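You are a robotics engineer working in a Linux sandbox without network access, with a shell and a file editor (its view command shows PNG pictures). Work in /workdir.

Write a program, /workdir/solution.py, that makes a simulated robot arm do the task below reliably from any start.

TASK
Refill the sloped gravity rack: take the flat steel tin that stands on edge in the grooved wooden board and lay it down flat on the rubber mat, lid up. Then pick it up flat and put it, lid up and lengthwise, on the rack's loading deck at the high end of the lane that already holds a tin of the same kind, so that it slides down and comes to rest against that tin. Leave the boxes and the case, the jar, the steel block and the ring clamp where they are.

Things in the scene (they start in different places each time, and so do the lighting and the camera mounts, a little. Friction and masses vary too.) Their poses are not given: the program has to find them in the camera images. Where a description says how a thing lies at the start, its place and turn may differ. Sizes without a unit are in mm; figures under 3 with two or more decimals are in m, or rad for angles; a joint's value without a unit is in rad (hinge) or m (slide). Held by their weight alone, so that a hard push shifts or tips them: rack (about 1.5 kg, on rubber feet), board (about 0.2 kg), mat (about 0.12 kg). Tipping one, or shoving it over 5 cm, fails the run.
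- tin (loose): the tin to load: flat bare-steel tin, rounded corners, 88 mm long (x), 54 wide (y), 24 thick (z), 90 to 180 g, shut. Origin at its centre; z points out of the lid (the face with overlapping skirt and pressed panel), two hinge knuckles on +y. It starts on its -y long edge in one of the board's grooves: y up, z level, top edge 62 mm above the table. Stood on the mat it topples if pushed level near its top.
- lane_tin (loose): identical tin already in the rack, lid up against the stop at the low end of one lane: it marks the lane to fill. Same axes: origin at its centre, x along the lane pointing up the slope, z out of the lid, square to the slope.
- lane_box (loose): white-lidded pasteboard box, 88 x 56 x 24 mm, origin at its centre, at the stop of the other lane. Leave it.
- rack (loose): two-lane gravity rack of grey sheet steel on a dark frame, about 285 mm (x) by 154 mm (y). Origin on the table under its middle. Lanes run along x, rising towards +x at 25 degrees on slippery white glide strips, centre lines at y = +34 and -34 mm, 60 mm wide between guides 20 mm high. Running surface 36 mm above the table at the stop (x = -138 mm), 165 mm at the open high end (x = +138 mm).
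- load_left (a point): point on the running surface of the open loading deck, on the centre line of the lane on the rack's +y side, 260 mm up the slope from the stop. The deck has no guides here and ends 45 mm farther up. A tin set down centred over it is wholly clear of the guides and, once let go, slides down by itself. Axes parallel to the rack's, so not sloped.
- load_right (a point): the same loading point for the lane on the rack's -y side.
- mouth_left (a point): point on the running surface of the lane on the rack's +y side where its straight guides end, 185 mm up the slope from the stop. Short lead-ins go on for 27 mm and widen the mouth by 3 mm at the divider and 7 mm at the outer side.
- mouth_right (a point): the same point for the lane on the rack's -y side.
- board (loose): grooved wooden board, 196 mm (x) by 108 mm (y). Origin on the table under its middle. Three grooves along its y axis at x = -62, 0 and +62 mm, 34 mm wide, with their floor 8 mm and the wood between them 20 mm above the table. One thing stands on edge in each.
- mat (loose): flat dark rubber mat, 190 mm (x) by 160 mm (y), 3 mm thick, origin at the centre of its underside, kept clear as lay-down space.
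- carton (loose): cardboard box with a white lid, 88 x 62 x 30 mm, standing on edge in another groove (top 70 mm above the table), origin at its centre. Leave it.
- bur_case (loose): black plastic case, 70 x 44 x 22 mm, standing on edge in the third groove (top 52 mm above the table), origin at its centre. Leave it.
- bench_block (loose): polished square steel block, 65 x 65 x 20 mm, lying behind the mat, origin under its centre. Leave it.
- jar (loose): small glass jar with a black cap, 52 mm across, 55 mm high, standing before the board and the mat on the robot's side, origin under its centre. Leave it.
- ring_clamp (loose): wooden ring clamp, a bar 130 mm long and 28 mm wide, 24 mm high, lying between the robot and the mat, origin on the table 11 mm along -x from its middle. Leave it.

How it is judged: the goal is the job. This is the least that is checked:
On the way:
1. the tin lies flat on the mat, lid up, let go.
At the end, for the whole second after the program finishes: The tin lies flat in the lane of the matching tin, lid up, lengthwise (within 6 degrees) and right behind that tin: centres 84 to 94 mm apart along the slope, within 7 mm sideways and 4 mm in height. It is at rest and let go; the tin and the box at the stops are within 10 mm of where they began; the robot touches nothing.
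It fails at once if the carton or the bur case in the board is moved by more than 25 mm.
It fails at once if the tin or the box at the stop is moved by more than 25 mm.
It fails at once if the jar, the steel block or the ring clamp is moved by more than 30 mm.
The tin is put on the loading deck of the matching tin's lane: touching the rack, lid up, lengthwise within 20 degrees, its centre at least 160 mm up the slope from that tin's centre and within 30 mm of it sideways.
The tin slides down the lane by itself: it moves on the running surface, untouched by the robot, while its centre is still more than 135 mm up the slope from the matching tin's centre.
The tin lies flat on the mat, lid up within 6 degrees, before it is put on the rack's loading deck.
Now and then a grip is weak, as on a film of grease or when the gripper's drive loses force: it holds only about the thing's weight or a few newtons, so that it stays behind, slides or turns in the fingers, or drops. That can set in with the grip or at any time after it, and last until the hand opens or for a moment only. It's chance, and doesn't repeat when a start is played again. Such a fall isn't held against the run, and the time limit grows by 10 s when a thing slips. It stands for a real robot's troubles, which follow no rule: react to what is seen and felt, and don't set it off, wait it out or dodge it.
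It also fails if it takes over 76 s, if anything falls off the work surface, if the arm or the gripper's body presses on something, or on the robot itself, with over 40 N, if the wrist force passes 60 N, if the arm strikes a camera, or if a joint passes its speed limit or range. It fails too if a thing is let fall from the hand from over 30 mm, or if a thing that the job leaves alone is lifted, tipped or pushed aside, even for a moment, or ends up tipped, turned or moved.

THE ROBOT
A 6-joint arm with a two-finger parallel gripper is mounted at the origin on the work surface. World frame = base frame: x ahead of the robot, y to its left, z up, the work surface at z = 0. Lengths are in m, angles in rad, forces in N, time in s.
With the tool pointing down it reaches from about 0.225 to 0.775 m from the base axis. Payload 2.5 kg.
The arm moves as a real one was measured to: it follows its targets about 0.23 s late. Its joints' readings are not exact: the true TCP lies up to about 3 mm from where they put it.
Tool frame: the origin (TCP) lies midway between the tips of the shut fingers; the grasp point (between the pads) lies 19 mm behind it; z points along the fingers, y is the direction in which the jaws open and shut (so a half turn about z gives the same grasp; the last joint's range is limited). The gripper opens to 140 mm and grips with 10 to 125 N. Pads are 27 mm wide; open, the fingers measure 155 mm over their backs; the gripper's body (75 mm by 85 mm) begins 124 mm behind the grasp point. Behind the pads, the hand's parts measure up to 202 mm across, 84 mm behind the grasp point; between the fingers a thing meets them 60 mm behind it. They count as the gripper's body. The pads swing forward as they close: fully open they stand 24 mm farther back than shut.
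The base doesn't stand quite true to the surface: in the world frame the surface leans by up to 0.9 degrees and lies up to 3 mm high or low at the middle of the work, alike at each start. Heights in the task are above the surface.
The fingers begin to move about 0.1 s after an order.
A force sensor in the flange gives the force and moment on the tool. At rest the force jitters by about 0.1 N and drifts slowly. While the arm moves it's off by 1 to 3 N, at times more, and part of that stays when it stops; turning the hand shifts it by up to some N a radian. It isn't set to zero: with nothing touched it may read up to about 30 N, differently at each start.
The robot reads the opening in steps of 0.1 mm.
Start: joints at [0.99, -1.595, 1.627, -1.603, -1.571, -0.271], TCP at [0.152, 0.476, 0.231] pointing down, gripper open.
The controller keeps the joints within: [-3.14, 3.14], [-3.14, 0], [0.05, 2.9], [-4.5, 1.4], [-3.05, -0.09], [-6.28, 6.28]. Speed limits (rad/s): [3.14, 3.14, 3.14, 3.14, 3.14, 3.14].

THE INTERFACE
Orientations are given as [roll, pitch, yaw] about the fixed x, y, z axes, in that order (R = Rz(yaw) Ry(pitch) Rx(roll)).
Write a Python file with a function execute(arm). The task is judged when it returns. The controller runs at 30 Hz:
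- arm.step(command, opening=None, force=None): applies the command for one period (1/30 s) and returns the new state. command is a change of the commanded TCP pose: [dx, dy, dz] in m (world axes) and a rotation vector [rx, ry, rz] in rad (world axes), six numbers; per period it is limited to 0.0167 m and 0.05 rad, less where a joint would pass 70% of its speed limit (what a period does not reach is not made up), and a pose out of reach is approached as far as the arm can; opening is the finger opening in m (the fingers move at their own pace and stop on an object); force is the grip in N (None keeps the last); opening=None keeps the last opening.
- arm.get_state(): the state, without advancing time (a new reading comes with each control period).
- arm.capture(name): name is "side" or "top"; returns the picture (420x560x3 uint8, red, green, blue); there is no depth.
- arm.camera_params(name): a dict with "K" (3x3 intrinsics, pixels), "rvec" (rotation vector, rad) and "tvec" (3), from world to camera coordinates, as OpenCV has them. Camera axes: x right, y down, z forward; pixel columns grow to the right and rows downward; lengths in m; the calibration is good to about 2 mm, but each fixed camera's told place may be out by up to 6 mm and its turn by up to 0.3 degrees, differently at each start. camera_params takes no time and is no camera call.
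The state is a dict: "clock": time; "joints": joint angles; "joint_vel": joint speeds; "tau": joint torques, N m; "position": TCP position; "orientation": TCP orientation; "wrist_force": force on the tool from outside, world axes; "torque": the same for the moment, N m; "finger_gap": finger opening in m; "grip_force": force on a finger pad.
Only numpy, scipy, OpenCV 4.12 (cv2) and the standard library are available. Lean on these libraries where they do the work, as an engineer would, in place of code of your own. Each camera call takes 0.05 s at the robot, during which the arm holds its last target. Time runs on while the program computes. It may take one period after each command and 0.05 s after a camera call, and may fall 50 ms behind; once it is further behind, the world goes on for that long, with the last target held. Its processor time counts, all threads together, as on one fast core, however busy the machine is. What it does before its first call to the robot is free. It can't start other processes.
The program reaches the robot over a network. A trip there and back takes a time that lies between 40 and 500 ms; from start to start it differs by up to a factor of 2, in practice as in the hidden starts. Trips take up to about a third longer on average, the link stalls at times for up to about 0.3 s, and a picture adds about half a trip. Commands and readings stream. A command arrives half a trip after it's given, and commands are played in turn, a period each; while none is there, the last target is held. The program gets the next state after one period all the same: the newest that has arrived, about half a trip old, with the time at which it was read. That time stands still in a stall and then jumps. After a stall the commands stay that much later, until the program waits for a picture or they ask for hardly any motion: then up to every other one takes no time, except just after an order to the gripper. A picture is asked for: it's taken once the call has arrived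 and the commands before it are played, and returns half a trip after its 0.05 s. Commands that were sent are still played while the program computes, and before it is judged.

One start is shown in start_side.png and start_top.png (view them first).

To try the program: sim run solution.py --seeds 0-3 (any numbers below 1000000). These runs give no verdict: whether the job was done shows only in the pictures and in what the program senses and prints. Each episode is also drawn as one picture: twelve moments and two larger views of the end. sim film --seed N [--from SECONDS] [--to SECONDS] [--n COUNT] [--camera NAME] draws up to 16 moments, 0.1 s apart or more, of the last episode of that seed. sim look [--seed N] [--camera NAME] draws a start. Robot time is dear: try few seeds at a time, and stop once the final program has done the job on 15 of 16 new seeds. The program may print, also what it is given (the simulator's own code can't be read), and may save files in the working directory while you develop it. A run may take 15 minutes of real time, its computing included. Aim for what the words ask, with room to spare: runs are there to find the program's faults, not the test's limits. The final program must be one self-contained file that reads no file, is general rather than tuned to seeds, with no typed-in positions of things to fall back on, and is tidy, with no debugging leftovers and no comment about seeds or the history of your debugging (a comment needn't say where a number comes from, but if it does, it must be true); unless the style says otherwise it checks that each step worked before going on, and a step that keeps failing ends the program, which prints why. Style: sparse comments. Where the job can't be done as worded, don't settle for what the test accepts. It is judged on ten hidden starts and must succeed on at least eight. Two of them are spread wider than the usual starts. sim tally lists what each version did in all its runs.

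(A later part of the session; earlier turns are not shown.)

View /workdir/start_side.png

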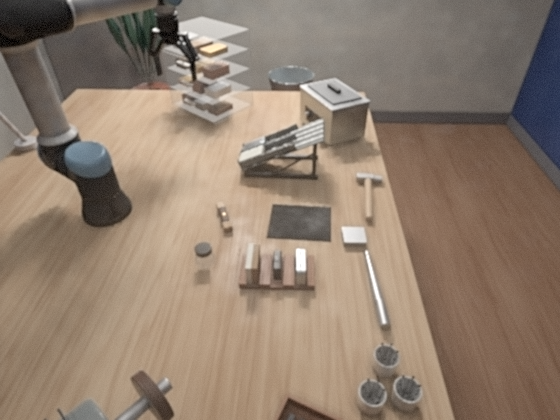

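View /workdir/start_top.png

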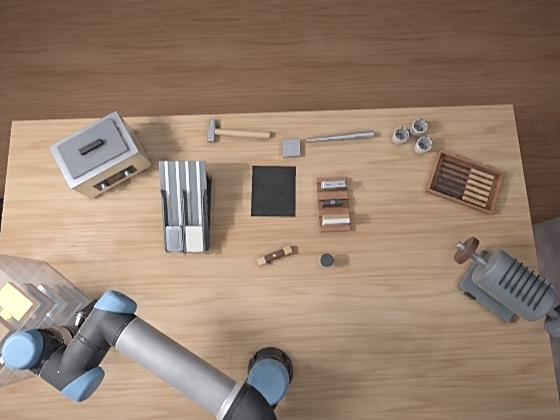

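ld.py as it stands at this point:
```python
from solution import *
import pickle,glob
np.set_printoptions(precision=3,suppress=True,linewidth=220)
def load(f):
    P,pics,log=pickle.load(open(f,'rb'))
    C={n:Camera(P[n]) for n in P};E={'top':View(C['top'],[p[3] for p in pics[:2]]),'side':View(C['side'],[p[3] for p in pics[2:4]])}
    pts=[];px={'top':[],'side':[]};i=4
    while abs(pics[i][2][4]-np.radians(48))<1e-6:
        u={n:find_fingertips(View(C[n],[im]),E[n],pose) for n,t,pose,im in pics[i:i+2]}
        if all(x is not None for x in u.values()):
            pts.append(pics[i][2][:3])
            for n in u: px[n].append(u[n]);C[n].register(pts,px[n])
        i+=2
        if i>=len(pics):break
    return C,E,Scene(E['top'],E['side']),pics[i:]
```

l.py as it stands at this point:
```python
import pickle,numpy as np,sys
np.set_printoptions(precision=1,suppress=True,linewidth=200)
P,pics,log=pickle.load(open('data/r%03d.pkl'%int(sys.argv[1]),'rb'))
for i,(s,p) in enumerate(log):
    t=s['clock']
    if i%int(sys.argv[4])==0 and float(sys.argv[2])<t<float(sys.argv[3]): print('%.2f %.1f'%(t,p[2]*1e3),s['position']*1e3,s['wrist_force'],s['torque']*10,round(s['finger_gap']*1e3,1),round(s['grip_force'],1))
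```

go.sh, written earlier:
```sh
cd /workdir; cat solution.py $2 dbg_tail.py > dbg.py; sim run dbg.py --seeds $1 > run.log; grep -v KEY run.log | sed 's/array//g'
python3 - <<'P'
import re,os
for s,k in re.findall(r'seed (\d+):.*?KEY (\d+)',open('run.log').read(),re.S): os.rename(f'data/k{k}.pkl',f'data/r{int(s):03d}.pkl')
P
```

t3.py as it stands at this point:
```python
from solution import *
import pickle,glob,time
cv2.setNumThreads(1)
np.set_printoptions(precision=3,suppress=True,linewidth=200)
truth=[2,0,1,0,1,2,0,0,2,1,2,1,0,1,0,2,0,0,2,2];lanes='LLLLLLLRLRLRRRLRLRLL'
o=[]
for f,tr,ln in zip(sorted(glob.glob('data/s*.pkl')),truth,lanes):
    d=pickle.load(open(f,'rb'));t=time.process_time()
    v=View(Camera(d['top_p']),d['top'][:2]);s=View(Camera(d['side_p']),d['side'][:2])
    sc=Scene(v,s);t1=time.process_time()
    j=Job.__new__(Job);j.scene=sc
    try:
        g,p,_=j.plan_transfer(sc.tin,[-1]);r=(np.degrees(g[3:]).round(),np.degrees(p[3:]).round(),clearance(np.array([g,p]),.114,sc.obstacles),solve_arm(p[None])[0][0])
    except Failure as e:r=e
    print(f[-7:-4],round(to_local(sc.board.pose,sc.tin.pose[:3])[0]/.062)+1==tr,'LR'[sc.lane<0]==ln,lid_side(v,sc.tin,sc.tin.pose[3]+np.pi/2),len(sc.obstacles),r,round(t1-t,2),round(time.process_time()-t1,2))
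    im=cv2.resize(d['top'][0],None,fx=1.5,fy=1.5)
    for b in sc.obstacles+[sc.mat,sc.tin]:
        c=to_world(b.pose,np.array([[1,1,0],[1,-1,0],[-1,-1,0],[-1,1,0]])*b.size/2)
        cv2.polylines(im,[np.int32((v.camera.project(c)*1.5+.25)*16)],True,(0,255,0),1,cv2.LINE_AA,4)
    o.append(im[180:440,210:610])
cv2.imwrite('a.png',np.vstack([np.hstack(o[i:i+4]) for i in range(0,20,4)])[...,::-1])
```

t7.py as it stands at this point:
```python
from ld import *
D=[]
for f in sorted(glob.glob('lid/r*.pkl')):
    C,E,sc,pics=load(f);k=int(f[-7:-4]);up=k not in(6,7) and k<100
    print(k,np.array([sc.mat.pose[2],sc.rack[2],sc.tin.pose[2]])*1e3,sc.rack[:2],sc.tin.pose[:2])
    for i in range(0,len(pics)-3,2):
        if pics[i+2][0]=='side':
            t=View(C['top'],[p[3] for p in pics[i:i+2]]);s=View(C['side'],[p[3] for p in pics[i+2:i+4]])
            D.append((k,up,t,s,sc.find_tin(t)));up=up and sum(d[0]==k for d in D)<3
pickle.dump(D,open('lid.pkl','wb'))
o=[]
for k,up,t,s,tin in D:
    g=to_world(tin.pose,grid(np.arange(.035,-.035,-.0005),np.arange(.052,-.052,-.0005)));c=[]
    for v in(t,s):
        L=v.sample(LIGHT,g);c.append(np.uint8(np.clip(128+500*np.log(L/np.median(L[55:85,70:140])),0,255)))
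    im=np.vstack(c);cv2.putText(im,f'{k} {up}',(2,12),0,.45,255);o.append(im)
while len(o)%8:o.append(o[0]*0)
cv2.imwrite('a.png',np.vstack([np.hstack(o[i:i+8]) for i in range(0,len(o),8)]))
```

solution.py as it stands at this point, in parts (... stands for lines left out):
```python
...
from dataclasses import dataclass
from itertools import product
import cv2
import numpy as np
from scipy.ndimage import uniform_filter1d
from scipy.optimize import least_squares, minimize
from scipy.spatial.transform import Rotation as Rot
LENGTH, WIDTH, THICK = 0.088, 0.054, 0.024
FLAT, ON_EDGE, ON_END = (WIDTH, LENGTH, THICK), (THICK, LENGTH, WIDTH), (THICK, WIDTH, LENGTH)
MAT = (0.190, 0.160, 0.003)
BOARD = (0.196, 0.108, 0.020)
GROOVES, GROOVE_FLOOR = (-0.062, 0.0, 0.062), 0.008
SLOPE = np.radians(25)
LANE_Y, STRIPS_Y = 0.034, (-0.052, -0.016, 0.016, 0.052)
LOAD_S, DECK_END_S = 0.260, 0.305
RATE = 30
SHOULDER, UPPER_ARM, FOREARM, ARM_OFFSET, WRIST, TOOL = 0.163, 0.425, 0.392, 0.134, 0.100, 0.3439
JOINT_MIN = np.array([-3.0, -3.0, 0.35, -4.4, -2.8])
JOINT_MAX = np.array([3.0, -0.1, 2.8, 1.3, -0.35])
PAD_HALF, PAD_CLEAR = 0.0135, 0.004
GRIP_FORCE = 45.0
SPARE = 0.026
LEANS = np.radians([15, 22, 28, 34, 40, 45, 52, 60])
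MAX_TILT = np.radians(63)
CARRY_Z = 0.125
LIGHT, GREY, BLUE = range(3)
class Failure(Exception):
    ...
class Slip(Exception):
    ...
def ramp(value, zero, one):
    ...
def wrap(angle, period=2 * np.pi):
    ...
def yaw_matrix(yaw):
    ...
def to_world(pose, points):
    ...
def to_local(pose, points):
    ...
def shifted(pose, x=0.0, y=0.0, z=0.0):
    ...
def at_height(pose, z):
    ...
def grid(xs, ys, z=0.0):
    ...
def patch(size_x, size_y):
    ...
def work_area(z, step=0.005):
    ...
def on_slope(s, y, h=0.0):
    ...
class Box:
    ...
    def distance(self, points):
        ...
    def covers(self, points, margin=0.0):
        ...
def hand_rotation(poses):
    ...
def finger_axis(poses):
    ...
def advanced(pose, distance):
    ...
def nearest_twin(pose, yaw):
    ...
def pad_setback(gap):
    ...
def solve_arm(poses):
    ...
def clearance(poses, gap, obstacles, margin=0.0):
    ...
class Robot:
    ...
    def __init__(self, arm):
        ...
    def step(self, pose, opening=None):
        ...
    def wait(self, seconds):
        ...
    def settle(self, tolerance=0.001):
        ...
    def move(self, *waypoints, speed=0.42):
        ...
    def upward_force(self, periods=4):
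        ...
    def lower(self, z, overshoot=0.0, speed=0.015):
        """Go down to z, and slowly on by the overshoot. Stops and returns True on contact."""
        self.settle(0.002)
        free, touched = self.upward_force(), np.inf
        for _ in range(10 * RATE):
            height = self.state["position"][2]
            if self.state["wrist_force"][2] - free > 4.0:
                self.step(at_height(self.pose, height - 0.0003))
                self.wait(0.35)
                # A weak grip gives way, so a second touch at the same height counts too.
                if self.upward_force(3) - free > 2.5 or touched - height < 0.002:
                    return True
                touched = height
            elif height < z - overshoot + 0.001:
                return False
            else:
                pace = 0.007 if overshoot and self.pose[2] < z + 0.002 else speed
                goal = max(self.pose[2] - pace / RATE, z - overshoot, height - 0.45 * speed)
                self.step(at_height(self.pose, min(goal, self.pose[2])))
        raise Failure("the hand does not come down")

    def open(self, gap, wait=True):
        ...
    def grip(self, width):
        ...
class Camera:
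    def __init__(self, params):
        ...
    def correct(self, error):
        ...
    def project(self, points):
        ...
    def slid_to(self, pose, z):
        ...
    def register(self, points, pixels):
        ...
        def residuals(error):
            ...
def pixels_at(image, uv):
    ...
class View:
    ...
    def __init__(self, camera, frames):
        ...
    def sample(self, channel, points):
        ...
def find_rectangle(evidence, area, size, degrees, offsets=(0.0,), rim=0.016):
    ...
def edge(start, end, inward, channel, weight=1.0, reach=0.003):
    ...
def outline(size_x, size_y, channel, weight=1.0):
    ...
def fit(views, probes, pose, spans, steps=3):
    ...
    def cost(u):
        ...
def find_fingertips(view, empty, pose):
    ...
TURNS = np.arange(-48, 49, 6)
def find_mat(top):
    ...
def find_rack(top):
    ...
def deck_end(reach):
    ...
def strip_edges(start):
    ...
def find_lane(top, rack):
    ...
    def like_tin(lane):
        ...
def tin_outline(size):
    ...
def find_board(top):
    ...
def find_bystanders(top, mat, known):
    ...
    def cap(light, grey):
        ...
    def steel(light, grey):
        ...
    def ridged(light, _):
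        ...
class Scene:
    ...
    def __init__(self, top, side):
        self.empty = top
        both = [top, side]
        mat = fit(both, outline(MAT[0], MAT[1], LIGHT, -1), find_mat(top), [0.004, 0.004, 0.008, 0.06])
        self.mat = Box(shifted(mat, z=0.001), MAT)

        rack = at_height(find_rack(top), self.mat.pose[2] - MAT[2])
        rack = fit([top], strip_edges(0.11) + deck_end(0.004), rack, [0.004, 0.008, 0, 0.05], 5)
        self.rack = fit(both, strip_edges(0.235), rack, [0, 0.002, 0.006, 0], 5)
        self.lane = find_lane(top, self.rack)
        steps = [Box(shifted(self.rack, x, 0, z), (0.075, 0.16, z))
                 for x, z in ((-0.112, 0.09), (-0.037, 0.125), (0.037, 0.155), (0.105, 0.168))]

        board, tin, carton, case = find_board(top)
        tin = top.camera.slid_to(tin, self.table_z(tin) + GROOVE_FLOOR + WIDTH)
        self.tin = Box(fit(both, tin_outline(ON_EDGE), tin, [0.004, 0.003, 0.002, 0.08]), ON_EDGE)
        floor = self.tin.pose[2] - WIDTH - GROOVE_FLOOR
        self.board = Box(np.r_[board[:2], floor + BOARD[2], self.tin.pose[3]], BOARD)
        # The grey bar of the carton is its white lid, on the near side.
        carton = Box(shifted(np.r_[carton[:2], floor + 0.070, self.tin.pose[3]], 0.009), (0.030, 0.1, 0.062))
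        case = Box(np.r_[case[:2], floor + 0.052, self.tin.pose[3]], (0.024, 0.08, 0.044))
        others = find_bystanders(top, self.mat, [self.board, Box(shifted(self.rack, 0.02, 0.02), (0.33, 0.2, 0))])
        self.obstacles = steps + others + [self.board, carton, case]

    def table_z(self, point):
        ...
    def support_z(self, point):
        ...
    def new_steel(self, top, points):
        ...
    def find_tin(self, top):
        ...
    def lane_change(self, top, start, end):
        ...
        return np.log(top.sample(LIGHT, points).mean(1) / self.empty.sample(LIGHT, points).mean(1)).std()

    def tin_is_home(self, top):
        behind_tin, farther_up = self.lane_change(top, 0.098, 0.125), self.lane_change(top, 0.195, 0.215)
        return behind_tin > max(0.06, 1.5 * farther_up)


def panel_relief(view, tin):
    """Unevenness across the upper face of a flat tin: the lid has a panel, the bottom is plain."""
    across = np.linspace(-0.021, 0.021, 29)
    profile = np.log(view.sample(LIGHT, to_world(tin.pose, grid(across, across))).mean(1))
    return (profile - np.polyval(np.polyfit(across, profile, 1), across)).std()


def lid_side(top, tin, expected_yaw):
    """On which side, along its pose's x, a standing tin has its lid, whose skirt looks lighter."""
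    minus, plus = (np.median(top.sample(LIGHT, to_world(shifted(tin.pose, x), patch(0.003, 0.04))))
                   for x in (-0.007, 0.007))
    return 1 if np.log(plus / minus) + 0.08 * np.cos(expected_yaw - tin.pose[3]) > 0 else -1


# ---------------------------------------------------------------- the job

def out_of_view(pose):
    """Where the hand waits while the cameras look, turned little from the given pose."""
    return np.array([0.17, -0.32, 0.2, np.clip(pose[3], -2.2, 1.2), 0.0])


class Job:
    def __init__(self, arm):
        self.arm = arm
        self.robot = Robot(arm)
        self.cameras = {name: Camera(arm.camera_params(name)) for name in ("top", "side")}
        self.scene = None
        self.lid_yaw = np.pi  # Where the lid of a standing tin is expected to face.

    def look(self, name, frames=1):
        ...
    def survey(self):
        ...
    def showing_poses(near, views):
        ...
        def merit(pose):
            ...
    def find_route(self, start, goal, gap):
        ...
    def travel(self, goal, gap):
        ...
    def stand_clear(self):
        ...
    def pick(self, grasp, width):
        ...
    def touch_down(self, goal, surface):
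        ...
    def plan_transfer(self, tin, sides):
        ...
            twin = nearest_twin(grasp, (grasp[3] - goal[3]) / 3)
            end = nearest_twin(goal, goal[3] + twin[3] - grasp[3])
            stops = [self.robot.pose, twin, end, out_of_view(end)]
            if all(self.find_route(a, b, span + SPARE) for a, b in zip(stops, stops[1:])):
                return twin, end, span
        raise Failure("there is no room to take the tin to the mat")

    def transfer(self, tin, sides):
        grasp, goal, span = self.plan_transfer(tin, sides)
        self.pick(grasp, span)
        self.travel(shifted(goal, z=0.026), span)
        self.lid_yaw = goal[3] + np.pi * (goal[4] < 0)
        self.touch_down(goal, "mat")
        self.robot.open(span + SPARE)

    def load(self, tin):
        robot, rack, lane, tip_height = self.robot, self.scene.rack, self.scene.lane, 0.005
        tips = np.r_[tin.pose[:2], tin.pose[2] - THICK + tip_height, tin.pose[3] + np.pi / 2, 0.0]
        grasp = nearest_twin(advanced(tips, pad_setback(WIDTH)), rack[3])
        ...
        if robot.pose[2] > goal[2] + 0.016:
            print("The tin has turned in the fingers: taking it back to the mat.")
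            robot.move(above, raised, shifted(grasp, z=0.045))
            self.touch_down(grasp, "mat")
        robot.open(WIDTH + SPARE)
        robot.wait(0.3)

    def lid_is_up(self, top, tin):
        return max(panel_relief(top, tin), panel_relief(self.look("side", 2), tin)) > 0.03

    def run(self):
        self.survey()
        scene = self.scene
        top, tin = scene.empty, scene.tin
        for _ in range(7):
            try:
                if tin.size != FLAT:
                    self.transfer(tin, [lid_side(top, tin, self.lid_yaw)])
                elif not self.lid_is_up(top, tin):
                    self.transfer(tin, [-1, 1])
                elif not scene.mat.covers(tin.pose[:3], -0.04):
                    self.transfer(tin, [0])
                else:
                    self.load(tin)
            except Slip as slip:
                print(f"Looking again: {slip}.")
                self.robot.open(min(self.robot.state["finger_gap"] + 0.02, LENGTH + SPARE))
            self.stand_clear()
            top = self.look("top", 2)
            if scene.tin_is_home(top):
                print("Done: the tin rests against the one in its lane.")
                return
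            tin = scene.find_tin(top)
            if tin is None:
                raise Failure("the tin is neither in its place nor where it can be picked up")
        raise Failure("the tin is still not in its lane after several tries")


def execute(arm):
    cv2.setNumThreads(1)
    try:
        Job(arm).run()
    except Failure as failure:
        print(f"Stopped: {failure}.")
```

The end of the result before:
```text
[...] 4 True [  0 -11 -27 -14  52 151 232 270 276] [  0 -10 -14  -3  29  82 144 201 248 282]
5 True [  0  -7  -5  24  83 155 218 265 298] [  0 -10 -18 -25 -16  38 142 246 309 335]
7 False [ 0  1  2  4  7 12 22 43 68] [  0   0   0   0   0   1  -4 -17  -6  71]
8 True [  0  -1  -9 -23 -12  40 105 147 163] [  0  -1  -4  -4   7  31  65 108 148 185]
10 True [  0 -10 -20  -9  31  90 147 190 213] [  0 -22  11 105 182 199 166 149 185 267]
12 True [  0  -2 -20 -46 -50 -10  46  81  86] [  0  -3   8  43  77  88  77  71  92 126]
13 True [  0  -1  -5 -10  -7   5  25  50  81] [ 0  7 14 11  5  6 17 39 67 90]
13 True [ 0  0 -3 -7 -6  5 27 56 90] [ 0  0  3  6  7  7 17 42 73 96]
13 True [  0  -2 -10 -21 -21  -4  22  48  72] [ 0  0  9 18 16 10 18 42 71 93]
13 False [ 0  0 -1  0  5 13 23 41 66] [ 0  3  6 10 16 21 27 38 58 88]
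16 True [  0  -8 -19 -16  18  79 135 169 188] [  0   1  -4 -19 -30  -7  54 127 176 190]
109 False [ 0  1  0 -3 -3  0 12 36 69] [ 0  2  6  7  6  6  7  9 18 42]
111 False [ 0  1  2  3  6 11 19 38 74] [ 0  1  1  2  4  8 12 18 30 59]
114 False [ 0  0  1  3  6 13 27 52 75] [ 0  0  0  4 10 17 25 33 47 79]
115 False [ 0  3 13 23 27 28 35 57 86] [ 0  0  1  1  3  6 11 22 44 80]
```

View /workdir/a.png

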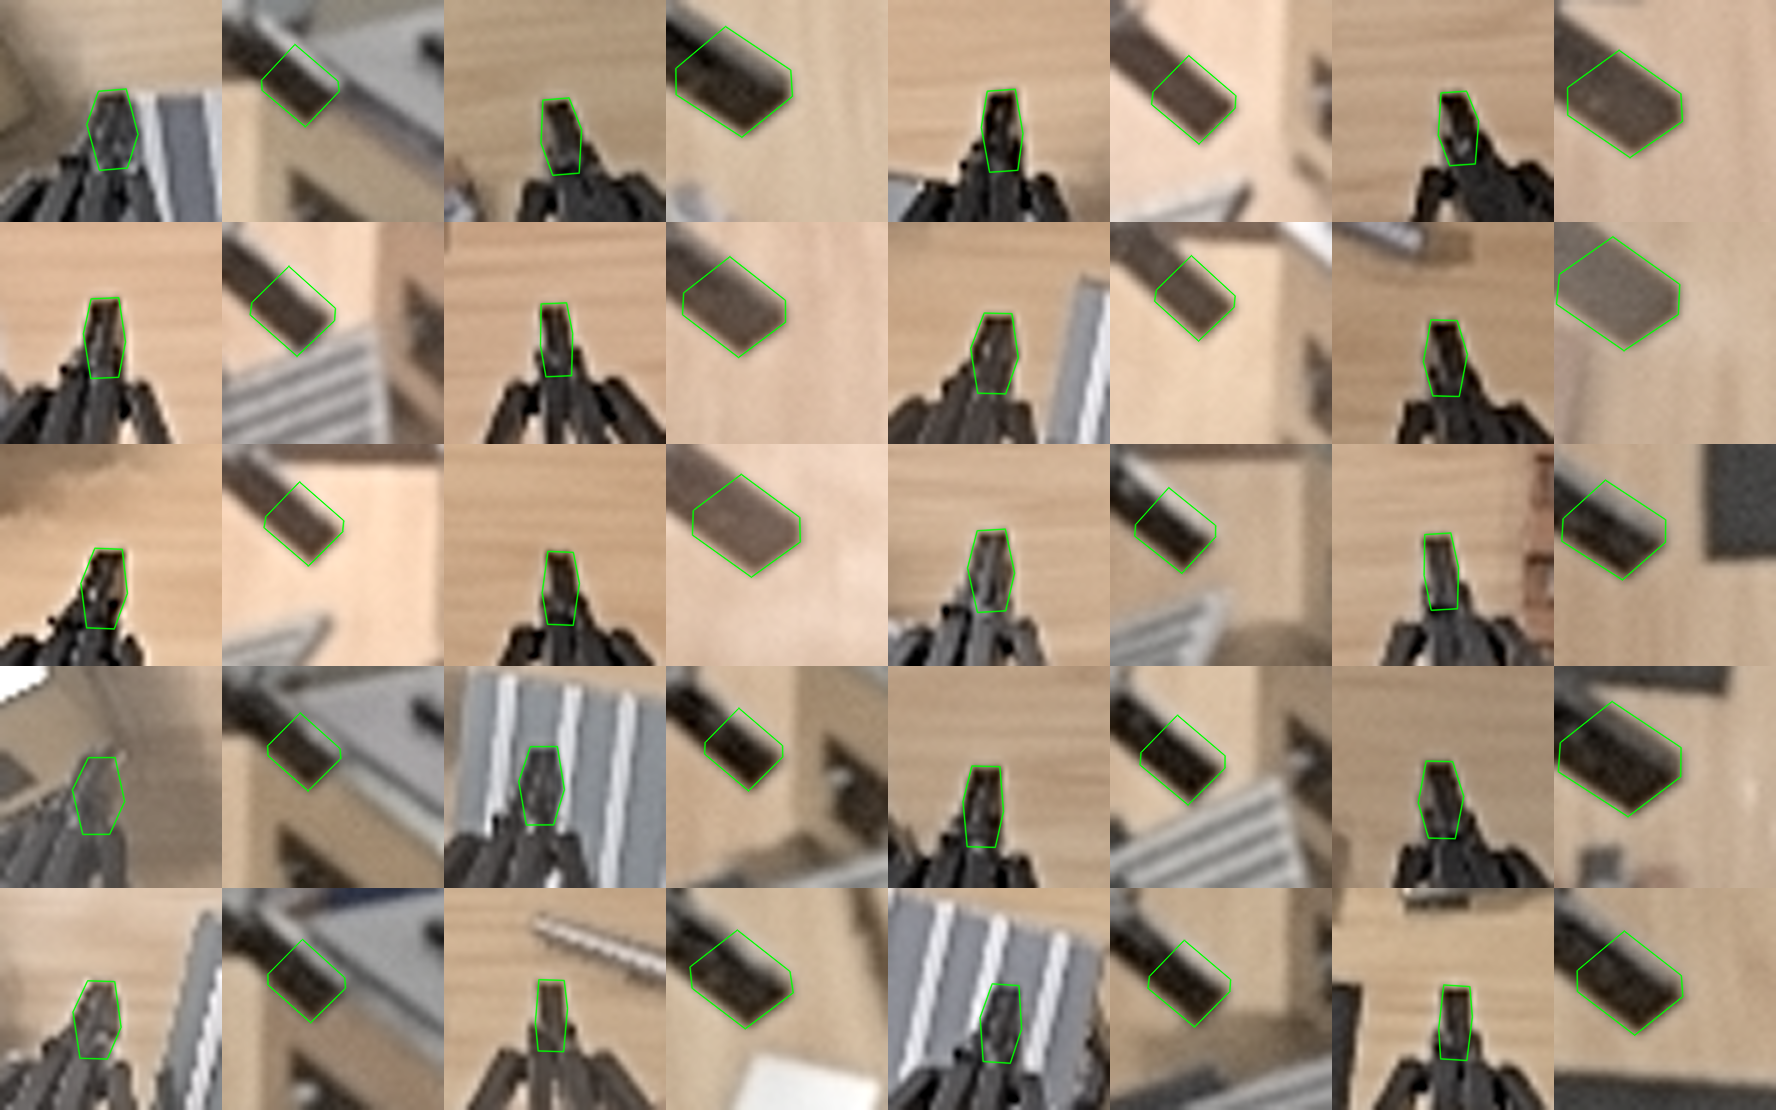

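```bash
cd /workdir; cp ph.py p5.py; cat >> p5.py <<'E'
between("def panel_relief","# ---------------------------------------------------------------- the job",'''def panel_relief(top, tin):
    """Depth of the dark lines along the lid's pressed panel; the bottom of the tin has none."""
    def level(x):
        lines = to_world(tin.pose, grid([-x, x], np.linspace(-0.026, 0.026, 30)))
        return np.log(top.sample(LIGHT, lines).mean())
    return max((level(x - 0.004) + level(x + 0.004)) / 2 - level(x) for x in (0.013, 0.014))


def skirt_contrast(top, tin):
    """Positive if a standing tin shows its lid's lighter skirt on the +x side of its pose."""
    minus, plus = (np.median(top.sample(LIGHT, to_world(shifted(tin.pose, x), patch(0.003, 0.04))))
                   for x in (-0.007, 0.007))
    return np.log(plus / minus)


''')
rep("""        self.rack = fit(both, strip_edges(0.235), rack, [0, 0.002, 0.006, 0], 5)
""","""        deck = strip_edges(0.235) + edge(on_slope(0.235, -0.076), on_slope(0.295, -0.076), [0, 1, 0], LIGHT)
        self.rack = fit(both, deck, rack, [0, 0.002, 0.006, 0], 5)
""")
rep("  # Where the lid of a standing tin is expected to face.\n","""  # Where the lid of a standing tin is expected to face.
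        self.lid_up_at = None  # The pose at which the tin is known to have been left lid up.
""")
rep("""        self.robot.open(span + SPARE)

""","""        self.robot.open(span + SPARE)
        centre = hand_rotation(grasp).inv().apply(shifted(tin.pose, z=-tin.size[2] / 2)[:3] - grasp[:3])
        as_planned = abs(self.robot.pose[2] - goal[2]) < 0.010
        return np.r_[goal[:3] + hand_rotation(goal).apply(centre), goal[3]] if as_planned else None

""")
rep("""    def transfer(self, tin, sides):
""",'''    def transfer(self, tin, sides):
        """Take the tin to the mat. Returns its pose there if it touched down as planned."""
''')
between("    def lid_is_up","            except Slip",'''    def lid_is_up(self, top, tin):
        if self.lid_up_at is not None:
            change = tin.pose - self.lid_up_at
            if np.linalg.norm(change[:2]) < 0.012 and abs(wrap(change[3], np.pi)) < 0.15:
                return True
        return panel_relief(top, tin) > 0.014

    def next_step(self, top, tin):
        if tin.size != FLAT:
            skirt = skirt_contrast(top, tin)
            side = 1 if skirt + 0.08 * np.cos(self.lid_yaw - tin.pose[3]) > 0 else -1
            self.lid_up_at = None
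            laid = self.transfer(tin, [side])
            if side * skirt > 0.02:
                self.lid_up_at = laid
        elif not self.lid_is_up(top, tin):
            print("The tin lies lid down: turning it over.")
            self.lid_up_at = None
            self.transfer(tin, [-1, 1])
        elif not self.scene.mat.covers(tin.pose[:3], -0.04):
            self.lid_up_at = self.transfer(tin, [0])
        else:
            self.lid_up_at = tin.pose
            self.load(tin)

    def run(self):
        self.survey()
        scene = self.scene
        top, tin = scene.empty, scene.tin
        for _ in range(6):
            try:
                self.next_step(top, tin)
''')
open('solution.py','w').write(s)
E
python3 p5.py; sed -i "s/^trace(None,'lid_side'.*/trace(None,'skirt_contrast',lambda a,r:round(r,3))\ntrace(Job,'lid_is_up',lambda a,r:(r,panel_relief(a[1],a[2]) and None if a[0].lid_up_at is None else (a[2].pose-a[0].lid_up_at)*1e3,panel_relief(a[1],a[2])>0))/" dbg_tail.py
sed -i 's/lid_side(v,sc.tin,sc.tin.pose\[3\]+np.pi\/2)/round(skirt_contrast(v,sc.tin),2)/; s/j.scene=sc/j.scene=sc;j.robot=Robot.__new__(Robot);j.robot.pose=np.array([.55,-.3,.17,0,.84])/' t3.py; python3 t3.py | cut -c1-20 | xargs; python3 t7.py 2>/dev/null | cut -c1-28; python3 -c "
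from ld import *
print([(k,up,round(float(panel_relief(t,tin)),3)) for k,up,t,s,tin in pickle.load(open('lid.pkl','rb'))])"; python3 l.py 11 8.5 16 5
```

```text
000 True True -0.01 001 True True -0.05 002 True True -0.16 003 True True -0.13 004 True True -0.25 005 True True -0.24 006 True True -0.11 007 True True -0.21 008 True True -0.18 009 True True -0.05 010 True True -0.23 011 True True -0.08 012 True True -0.12 013 True True 0.03 1 014 True True -0.04 015 True True -0.01 016 True True -0.1 1 017 True True -0.19 018 True True -0.18 019 True True -0.18
0 [ 0.534  2.784 54.664] [0.
1 [ 2.062  4.678 52.985] [0.
2 [-0.331  2.052 54.924] [0.
3 [-1.137 -0.699 53.897] [0.
4 [-0.505  1.528 53.817] [0.
5 [ 1.369  3.618 59.071] [0.
6 [-0.268  1.414 52.945] [0.
7 [-0.756  1.794 56.32 ] [0.
8 [-0.082  1.469 52.988] [0.
10 [ 1.259  1.664 58.326] [0
12 [-0.277  5.723 51.164] [0
13 [-0.133  1.901 53.23 ] [0
16 [-0.753  3.272 52.655] [0
109 [ 2.174  6.4   60.76 ] [
111 [ 0.55   3.043 55.188] [
114 [ 0.411  2.774 54.392] [
115 [ 0.652  2.637 54.423] [
[(2, True, 0.068), (3, True, 0.067), (4, True, 0.115), (5, True, 0.078), (7, False, 0.006), (8, True, 0.076), (10, True, 0.072), (12, True, 0.075), (13, True, 0.022), (13, True, 0.022), (13, True, 0.033), (13, False, 0.01), (16, True, 0.072), (109, False, 0.011), (111, False, 0.006), (114, False, 0.01), (115, False, -0.006)]
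8.57 40.8 [ 405.8 -286.1   46.4] [-5.8  4.8 -4.3] [ 0.6 -8.5  0.8] 114.0 0.0
8.73 37.1 [ 405.8 -286.1   42.8] [-6.2  5.2 -4.2] [ 0.8 -8.6  0.7] 114.0 0.0
8.90 33.4 [ 405.8 -286.1   39.2] [-5.7  5.  -4. ] [ 0.7 -8.6  0.8] 114.0 0.0
9.07 29.8 [ 405.8 -286.1   35.6] [-6.   4.5 -3.5] [ 0.8 -8.6  0.7] 114.0 0.0
9.23 26.1 [ 405.8 -286.1   31.9] [-5.5  4.6 -3.6] [ 0.8 -8.5  0.5] 114.0 0.0
9.40 23.0 [ 405.8 -286.1   28.2] [-5.5  5.7 -3.7] [ 0.8 -8.6  0.8] 114.0 0.0
9.57 23.0 [ 405.8 -286.1   24.9] [-6.   4.8 -4.1] [ 0.7 -8.7  0.8] 114.0 0.0
9.73 23.0 [ 405.8 -286.1   23.5] [-5.9  5.6 -3.6] [ 0.8 -8.7  0.8] 114.0 0.0
9.90 23.0 [ 405.8 -286.1   23.1] [-6.   5.3 -3.7] [ 0.7 -8.7  0.8] 102.1 0.0
10.07 23.0 [ 406.  -286.3   23.5] [-5.6  5.7  4.3] [2.9 1.8 0.6] 86.2 48.0
10.23 24.6 [ 406.  -286.4   23.5] [-5.4  5.3  4.8] [3.  2.  0.4] 86.2 47.9
10.40 32.1 [ 405.8 -286.1   23.9] [-6.1  5.7 -5.9] [  1.3 -11.5   0.8] 86.2 47.6
10.57 40.4 [ 405.8 -286.    28.4] [-5.3  5.3 -6.7] [  1.  -11.2   0.7] 86.2 47.6
10.73 44.3 [ 405.8 -286.1   35.8] [-5.2  4.5 -6.6] [  1.  -11.    0.7] 86.2 47.6
10.90 69.1 [ 405.8 -286.    41.7] [-5.7  5.3 -7.2] [  1.1 -11.6   0.7] 86.2 47.6
11.07 106.4 [ 405.8 -285.8   57. ] [-5.9  5.  -6.4] [  0.7 -12.    0.9] 86.2 47.6
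11.23 125.0 [ 408.  -281.7   86.5] [-5.1  3.9 -5.9] [  0.2 -11.1   1.2] 86.2 47.6
11.40 125.0 [ 413.5 -266.8  111.7] [-6.5  3.8 -5.7] [ 0.2 -8.1  0.9] 86.2 47.6
11.57 125.0 [ 421.8 -241.6  120.6] [-7.   5.1 -5.6] [ 0.3 -4.2  0.8] 86.2 47.6
11.73 125.0 [ 431.9 -212.6  122.3] [-5.9  4.2 -6. ] [-0.9  0.6  0.8] 86.2 47.6
11.90 125.0 [ 442.7 -182.4  122. ] [-8.4  4.2 -5.5] [-2.7  5.2  0.9] 86.2 47.6
12.07 125.0 [ 453.7 -151.5  121. ] [-8.9  4.3 -6.5] [-5.4  9.2  0.9] 86.2 47.6
12.23 118.8 [ 464.9 -119.9  120. ] [-9.   3.4 -7. ] [-8.2 12.5  1. ] 86.2 47.6
12.40 89.0 [475.9 -91.3 116.7] [-8.2  2.8 -7.2] [-10.4  14.2   1.1] 86.2 47.6
12.57 52.9 [484.3 -74.4  99.7] [-9.1  2.1 -8.9] [-12.4  15.6   0.8] 86.2 47.7
12.73 38.8 [488.  -68.2  70.5] [ -8.3   2.7 -10.1] [-14.1  17.1   0.5] 86.2 47.7
12.90 38.8 [488.6 -65.6  49. ] [-9.3  3.  -9.8] [-14.5  17.7   0.6] 86.2 47.7
13.07 38.8 [488.7 -64.7  41.3] [-8.9  3.3 -9. ] [-14.1  16.8   0.4] 86.2 47.7
13.23 38.8 [488.7 -64.4  39.3] [-8.7  3.4 -9.2] [-13.8  16.6   0.5] 86.2 47.7
13.40 36.8 [488.8 -64.3  38.8] [-8.5  3.4 -9.1] [-13.7  16.5   0.4] 86.2 47.7
13.57 34.3 [488.8 -64.3  37.6] [-8.9  3.1 -8.8] [-13.8  16.4   0.4] 86.2 47.7
13.73 31.8 [488.8 -64.3  35.5] [-8.4  2.8 -9.1] [-13.8  16.6   0.4] 86.2 47.7
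13.90 29.3 [488.8 -64.3  33.1] [-8.4  3.1 -9.5] [-13.6  16.5   0.4] 86.2 47.7
14.07 26.8 [488.8 -64.3  30.6] [-8.9  3.  -8.5] [-13.8  16.4   0.4] 86.2 47.7
14.23 24.3 [488.8 -64.3  28.1] [-8.5  3.4 -8.6] [-13.7  16.5   0.5] 86.2 47.7
14.40 21.8 [488.8 -64.3  25.6] [-8.9  2.9 -8.6] [-13.7  16.5   0.4] 86.2 47.7
14.57 19.3 [488.8 -64.3  23.1] [-8.3  2.3 -8.5] [-13.6  16.5   0.4] 86.2 47.7
14.73 16.8 [488.8 -64.3  20.6] [-8.4  3.  -8.4] [-13.7  16.5   0.5] 86.2 47.7
14.90 14.3 [488.8 -64.3  18.1] [-8.4  3.8 -7.8] [-13.7  16.6   0.6] 86.2 47.7
15.07 13.1 [488.8 -64.3  15.7] [-8.5  3.4 -8.6] [-13.8  16.5   0.5] 86.2 47.7
15.23 12.0 [488.8 -64.3  13.9] [-8.6  3.2 -8.5] [-13.7  16.6   0.5] 86.2 47.7
15.40 12.9 [489.  -64.4  13. ] [-17.8   3.8   7.5] [14.9 -6.3 19.2] 86.2 48.8
15.56 12.9 [489.3 -64.4  13. ] [-17.4   5.3  11.3] [ 23.7 -14.8  21.1] 86.2 48.8
15.73 12.9 [489.2 -64.4  13.1] [-5.5  4.5 -2.8] [-1.5 -0.7 -1.3] 86.2 47.6
15.90 12.9 [489.1 -64.4  13.1] [-5.9  3.3 -4.7] [-5.7  3.  -2.5] 86.2 47.6
```

```bash
cd /workdir; sed -i 's/height - 0.45 \* speed)/height - 0.45 * pace)/; s/self.pose\[2\] < z + 0.002 else/self.pose[2] < z + 0.003 else/' solution.py; python3 -c "
from ld import *
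for f in sorted(glob.glob('lid/r*.pkl')):
    C,E,sc,p=load(f);print(f[-7:-4],'%.2f %.2f'%(skirt_contrast(E['top'],sc.tin),skirt_contrast(E['side'],sc.tin)),end=' | ')"
cat > drop.py <<'E'

_st=Robot.step;_c={'n':0,'done':False}
def _step(s,pose,opening=None):
    if s.held==WHICH and not _c['done']:
        _c['n']+=1
        if _c['n']==WHEN: opening=s.held+.015;print('INJECT',pose)
        if _c['n']==WHEN+6: opening=s.held-.02;_c['done']=True
    return _st(s,pose,opening)
Robot.step=_step
E
(cat drop.py; echo "WHICH,WHEN=LENGTH,50")>d1.py; (cat drop.py; echo "WHICH,WHEN=WIDTH,42")>d2.py
F='grep -v -e fingertips -e lower.(False -e printed -e lane_change'; bash go.sh 0,18,12 d1.py | $F | cut -c1-170;  bash go.sh 2,17,19 d2.py | $F| cut -c1-170
```

```text
000 -0.17 -0.06 | 001 -0.06 -0.11 | 002 -0.16 -0.04 | 003 -0.13 -0.01 | 004 -0.24 -0.08 | 005 -0.26 -0.15 | 006 -0.11 -0.20 | 007 -0.21 0.00 | 008 -0.19 -0.08 | 010 -0.23 -0.00 | 012 -0.12 -0.03 | 013 -0.10 -0.05 | 016 -0.10 -0.08 | 109 -0.10 0.01 | 111 -0.08 0.02 | 114 -0.04 0.09 | 115 -0.03 0.07 | seed 0: ran (45.98 s, 0.84 s of it while the program computed)
  peaks (forces smoothed over 0.04 s; joint_speed as a share of its limit): {'wrist_N': 19.32, 'joint_speed': 0.44}
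      5.9 __init__ mat [ 0.5338  0.0528  0.0011 -0.1027] rack [ 0.4409  0.3102  0.0026 -0.2996] lane 0.034 tin [ 0.5814 -0.3756  0.0562 -0.3513] n 10
      5.9 skirt_contrast -0.171
      6.0 plan_transfer (([ 0.5851, -0.3769,  0.0257, -0.3513,  0.7854]), ([ 0.5305,  0.054 ,  0.0091, -0.3513, -0.7854]), 0.088)
      9.5 grip (0.08584, 48)
    INJECT [ 0.5615 -0.1906  0.125  -0.3513  0.1064]
    Looking again: the tin left the fingers.
     14.4 find_tin Box(pose=([ 0.5899, -0.1833,  0.0183, -0.186 ]), size=(0.054, 0.088, 0.024))
     14.4 panel_relief 0.073
     14.4 panel_relief 0.073
     14.4 panel_relief 0.073
     14.4 lid_is_up (np.True_, None, np.True_)
     14.4 plan_transfer (([ 0.5899, -0.1833, -0.0095, -0.186 ,  0.    ]), ([ 0.5338,  0.0528, -0.0027, -0.186 ,  0.    ]), 0.088)
     18.8 grip (0.086188, 50)
     24.8 lower (True, -2.9)
     27.8 find_tin Box(pose=([ 0.5336,  0.0518,  0.0251, -0.199 ]), size=(0.054, 0.088, 0.024))
     27.8 panel_relief 0.075
     27.8 lid_is_up (True, ([ -0.2384,  -1.0621,  12.    , -13.068 ]), np.True_)
     33.4 grip (0.051968, 47)
     41.1 lower (True, -1.9)
    Done: the tin rests against the one in its lane.
seed 18: ran (45.16 s, 0.86 s of it while the program computed)
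  peaks (forces smoothed over 0.04 s; joint_speed as a share of its limit): {'wrist_N': 21.8, 'joint_speed': 0.45}
      6.9 __init__ mat [ 0.5514 -0.0115  0.0011  0.045 ] rack [ 0.5445  0.2378  0.0037 -0.2699] lane 0.034 tin [ 0.6373 -0.3218  0.053   0.1046] n 10
      6.9 skirt_contrast -0.189
      7.0 plan_transfer (([ 0.6413, -0.3214,  0.0225,  0.1046,  0.7854]), ([ 0.5479, -0.0119,  0.0092,  0.1046, -0.7854]), 0.088)
     10.7 grip (0.085956, 48)
    INJECT [ 0.5868 -0.1407  0.125   0.1046 -0.1318]
    Looking again: the tin left the fingers.
     15.7 find_tin Box(pose=([ 0.6133, -0.1165,  0.0205, -0.3543]), size=(0.054, 0.088, 0.024))
     15.7 panel_relief 0.051
     15.7 panel_relief 0.051
     15.7 panel_relief 0.051
     15.7 lid_is_up (np.True_, None, np.True_)
     15.7 plan_transfer (([ 0.6133, -0.1165, -0.0073, -0.3543,  0.    ]), ([ 0.5514, -0.0115, -0.0027, -0.3543,  0.    ]), 0.088)
     20.3 grip (0.086536, 47)
     25.6 lower (True, -0.5)
     28.6 find_tin Box(pose=([ 0.5512, -0.0123,  0.0251, -0.3331]), size=(0.054, 0.088, 0.024))
     28.6 panel_relief 0.075
     28.6 lid_is_up (True, ([-0.1644, -0.767 , 12.    , 21.1892]), np.True_)
     33.1 grip (0.051968, 47)
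     40.2 lower (True, -0.5)
    Done: the tin rests against the one in its lane.
seed 12: ran (59.51 s, 1.38 s of it while the program computed)
  peaks (forces smoothed over 0.04 s; joint_speed as a share of its limit): {'wrist_N': 15.02, 'joint_speed': 0.44}
      5.8 __init__ mat [ 0.6642  0.0542 -0.0003  0.0043] rack [ 0.4109  0.3529  0.0057 -0.2242] lane -0.034 tin [ 0.5551 -0.3379  0.0512 -0.1707] n 10
      5.8 skirt_contrast -0.118
      5.9 plan_transfer (([ 0.5608, -0.3389,  0.0214, -0.1707,  0.9076]), ([ 0.6626,  0.0565,  0.0059, -0.956 , -0.6632]), 0.088)
      9.6 grip (0.08584, 49)
    INJECT [ 0.6006 -0.1845  0.125  -0.4774  0.294 ]
    Looking again: the tin left the fingers.
     14.6 find_tin Box(pose=([ 0.7048, -0.1681,  0.0172, -0.2173]), size=(0.054, 0.088, 0.024))
     14.6 panel_relief 0.003
     14.6 panel_relief 0.003
     14.6 panel_relief 0.003
     14.6 lid_is_up (np.False_, None, np.True_)
    The tin lies lid down: turning it over.
     14.8 plan_transfer (([ 0.72  , -0.1714,  0.0012, -0.2173,  0.7854]), ([ 0.6621,  0.0575,  0.0112, -1.0027, -0.7854]), 0.088)
     19.6 grip (0.086188, 49)
     25.8 lower (True, 2.3)
     29.0 find_tin Box(pose=([ 0.6663,  0.0518,  0.0537, -1.007 ]), size=(0.024, 0.088, 0.054))
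     29.0 skirt_contrast -0.061
     29.1 plan_transfer (([ 0.6677,  0.0496,  0.0108, -1.007 ,  0.6981]), ([ 0.6595,  0.0544,  0.0091, -1.2688, -0.8727]), 0.088)
     34.2 grip (0.085956, 49)
     40.0 lower (True, 1.7)
     43.2 find_tin Box(pose=([ 0.663 ,  0.0392,  0.0237, -1.2642]), size=(0.054, 0.088, 0.024))
     43.2 panel_relief 0.063
     43.2 lid_is_up (True, ([-1.3117,  0.06  , 12.    ,  4.5751]), np.True_)
     48.0 grip (0.051968, 47)
     54.7 lower (True, -2.2)
    Done: the tin rests against the one in its lane.
seed 0 drawn, picture: /workdir/pics/film_48_0.png
seed 12 drawn, picture: /workdir/pics/film_48_12.png
seed 18 drawn, picture: /workdir/pics/film_48_18.png
3 run
seed 2: ran (72.73 s, 1.53 s of it while the program computed)
  peaks (forces smoothed over 0.04 s; joint_speed as a share of its limit): {'wrist_N': 23.04, 'joint_speed': 0.44}
      6.3 __init__ mat [ 0.4363 -0.1771 -0.0002 -0.0739] rack [ 0.4586  0.3024  0.0019 -0.2626] lane 0.034 tin [ 0.4589 -0.3712  0.055  -0.3006] n 10
      6.3 skirt_contrast -0.163
      6.5 plan_transfer (([ 0.4627, -0.3724,  0.0245, -0.3006,  0.7854]), ([ 0.4329, -0.176 ,  0.0078, -0.3006, -0.7854]), 0.088)
     10.1 grip (0.085956, 48)
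     16.8 lower (True, -0.2)
     19.6 find_tin Box(pose=([ 0.4388, -0.1785,  0.0238, -0.2974]), size=(0.054, 0.088, 0.024))
     19.6 panel_relief 0.07
     19.6 lid_is_up (True, ([ 2.4667, -1.4053, 12.    ,  3.1794]), np.True_)
     24.1 grip (0.051968, 46)
    INJECT [ 0.4388 -0.1785  0.1276  0.4134  0.2443]
    Looking again: the tin left the fingers.
     28.2 find_tin Box(pose=([ 0.4483, -0.1657,  0.0238, -1.5742]), size=(0.054, 0.088, 0.024))
     28.2 panel_relief -0.136
     28.2 panel_relief -0.136
     28.2 lid_is_up (np.False_, ([    9.5303,    12.77  ,     0.    , -1276.8291]), np.False_)
    The tin lies lid down: turning it over.
     28.5 plan_transfer (([ 0.4482, -0.1812,  0.0078,  1.5674, -0.7854]), ([ 0.4363, -0.1731,  0.0113,  1.5674,  0.7854]), 0.088)
     33.3 grip (0.086072, 46)
     39.5 lower (True, 0.1)
     42.0 find_tin Box(pose=([ 0.4358, -0.1713,  0.0538, -1.5902]), size=(0.024, 0.088, 0.054))
     42.0 skirt_contrast 0.143
     42.1 plan_transfer (([ 0.4359, -0.1673,  0.0113,  1.5514,  0.7854]), ([ 0.4371, -0.1776,  0.0078,  1.5514, -0.7854]), 0.088)
     46.3 grip (0.086188, 46)
     53.5 lower (True, -3.3)
     56.1 find_tin Box(pose=([ 0.4356, -0.1613,  0.0238, -1.5944]), size=(0.054, 0.088, 0.024))
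     56.1 panel_relief -0.094
     56.1 lid_is_up (True, ([   -1.7676,     0.7734,    12.    , -3145.7781]), np.False_)
     61.0 grip (0.052084, 45)
     67.7 lower (True, -0.3)
    Done: the tin rests against the one in its lane.
seed 17: ran (58.77 s, 0.99 s of it while the program computed)
  peaks (forces smoothed over 0.04 s; joint_speed as a share of its limit): {'wrist_N': 18.07, 'joint_speed': 0.44}
      6.2 __init__ mat [ 0.6445 -0.0954 -0.0012  0.0129] rack [ 0.5244  0.2567  0.0018 -0.1416] lane -0.034 tin [ 0.3995 -0.3597  0.0552  0.036 ] n 10
      6.2 skirt_contrast -0.194
      6.3 plan_transfer (([ 0.4035, -0.3596,  0.0247,  0.036 ,  0.7854]), ([ 0.6421, -0.0979,  0.0068,  0.8214, -0.7854]), 0.088)
     10.1 grip (0.085956, 47)
     16.1 lower (True, 1.8)
     19.2 find_tin Box(pose=([ 0.6454, -0.093 ,  0.0228,  0.8389]), size=(0.054, 0.088, 0.024))
     19.2 panel_relief 0.067
     19.2 lid_is_up (True, ([ 0.8284,  2.388 , 12.    , 17.4772]), np.True_)
     24.5 grip (0.051968, 47)
    INJECT [ 0.6408 -0.0481  0.2073 -0.1505  0.4297]
    Looking again: the tin left the fingers.
     29.4 find_tin Box(pose=([ 0.6722, -0.0394,  0.0228, -1.6075]), size=(0.054, 0.088, 0.024))
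     29.4 panel_relief 0.101
     29.4 panel_relief 0.101
     29.4 lid_is_up (np.True_, ([   26.8972,    53.593 ,     0.    , -2446.3813]), np.True_)
     29.4 plan_transfer (([ 0.6722, -0.0394, -0.005 ,  1.5341, -0.    ]), ([ 0.6445, -0.0954, -0.005 ,  1.5341, -0.    ]), 0.088)
     34.1 grip (0.086072, 50)
     39.1 lower (True, 0.5)
     42.2 find_tin Box(pose=([ 0.6422, -0.0943,  0.0228, -1.6141]), size=(0.054, 0.088, 0.024))
     42.2 panel_relief 0.097
     42.2 lid_is_up (True, ([   -2.2818,     1.0539,    12.    , -3148.1347]), np.True_)
     47.4 grip (0.051968, 47)
     54.0 lower (True, -2.2)
    Done: the tin rests against the one in its lane.
seed 19: ran (45.17 s, 0.72 s of it while the program computed)
  peaks (forces smoothed over 0.04 s; joint_speed as a share of its limit): {'wrist_N': 14.55, 'joint_speed': 0.46}
      6.2 __init__ mat [ 0.5261 -0.0111 -0.001  -0.0141] rack [ 0.4164  0.2963  0.002  -0.2776] lane 0.034 tin [ 0.4689 -0.2605  0.0542  0.2882] n 10
      6.2 skirt_contrast -0.255
      6.3 plan_transfer (([ 0.4727, -0.2593,  0.0237,  0.2882,  0.7854]), ([ 0.5227, -0.0121,  0.0071,  0.2882, -0.7854]), 0.088)
     10.0 grip (0.085956, 47)
     15.6 lower (True, 3.6)
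     18.7 find_tin Box(pose=([ 0.5295, -0.01  ,  0.023 ,  0.2865]), size=(0.054, 0.088, 0.024))
     18.7 panel_relief 0.112
     18.7 lid_is_up (True, ([ 3.436 ,  1.1021, 12.    , -1.6449]), np.True_)
     24.0 grip (0.052084, 46)
    INJECT [ 0.5295 -0.01    0.17   -0.4926  0.3431]
    Looking again: the tin left the fingers.
     29.1 find_tin Box(pose=([ 0.5349, -0.0213,  0.023 ,  0.7983]), size=(0.054, 0.088, 0.024))
     29.1 panel_relief 0.121
     29.1 panel_relief 0.121
     29.1 lid_is_up (np.True_, ([  5.3581, -11.3407,   0.    , 511.7162]), np.True_)
     33.7 grip (0.052084, 46)
     40.4 lower (True, -2.3)
    Done: the tin rests against the one in its lane.
seed 2 drawn, picture: /workdir/pics/film_51_2.png
seed 17 drawn, picture: /workdir/pics/film_51_17.png
seed 19 drawn, picture: /workdir/pics/film_51_19.png
3 run
```

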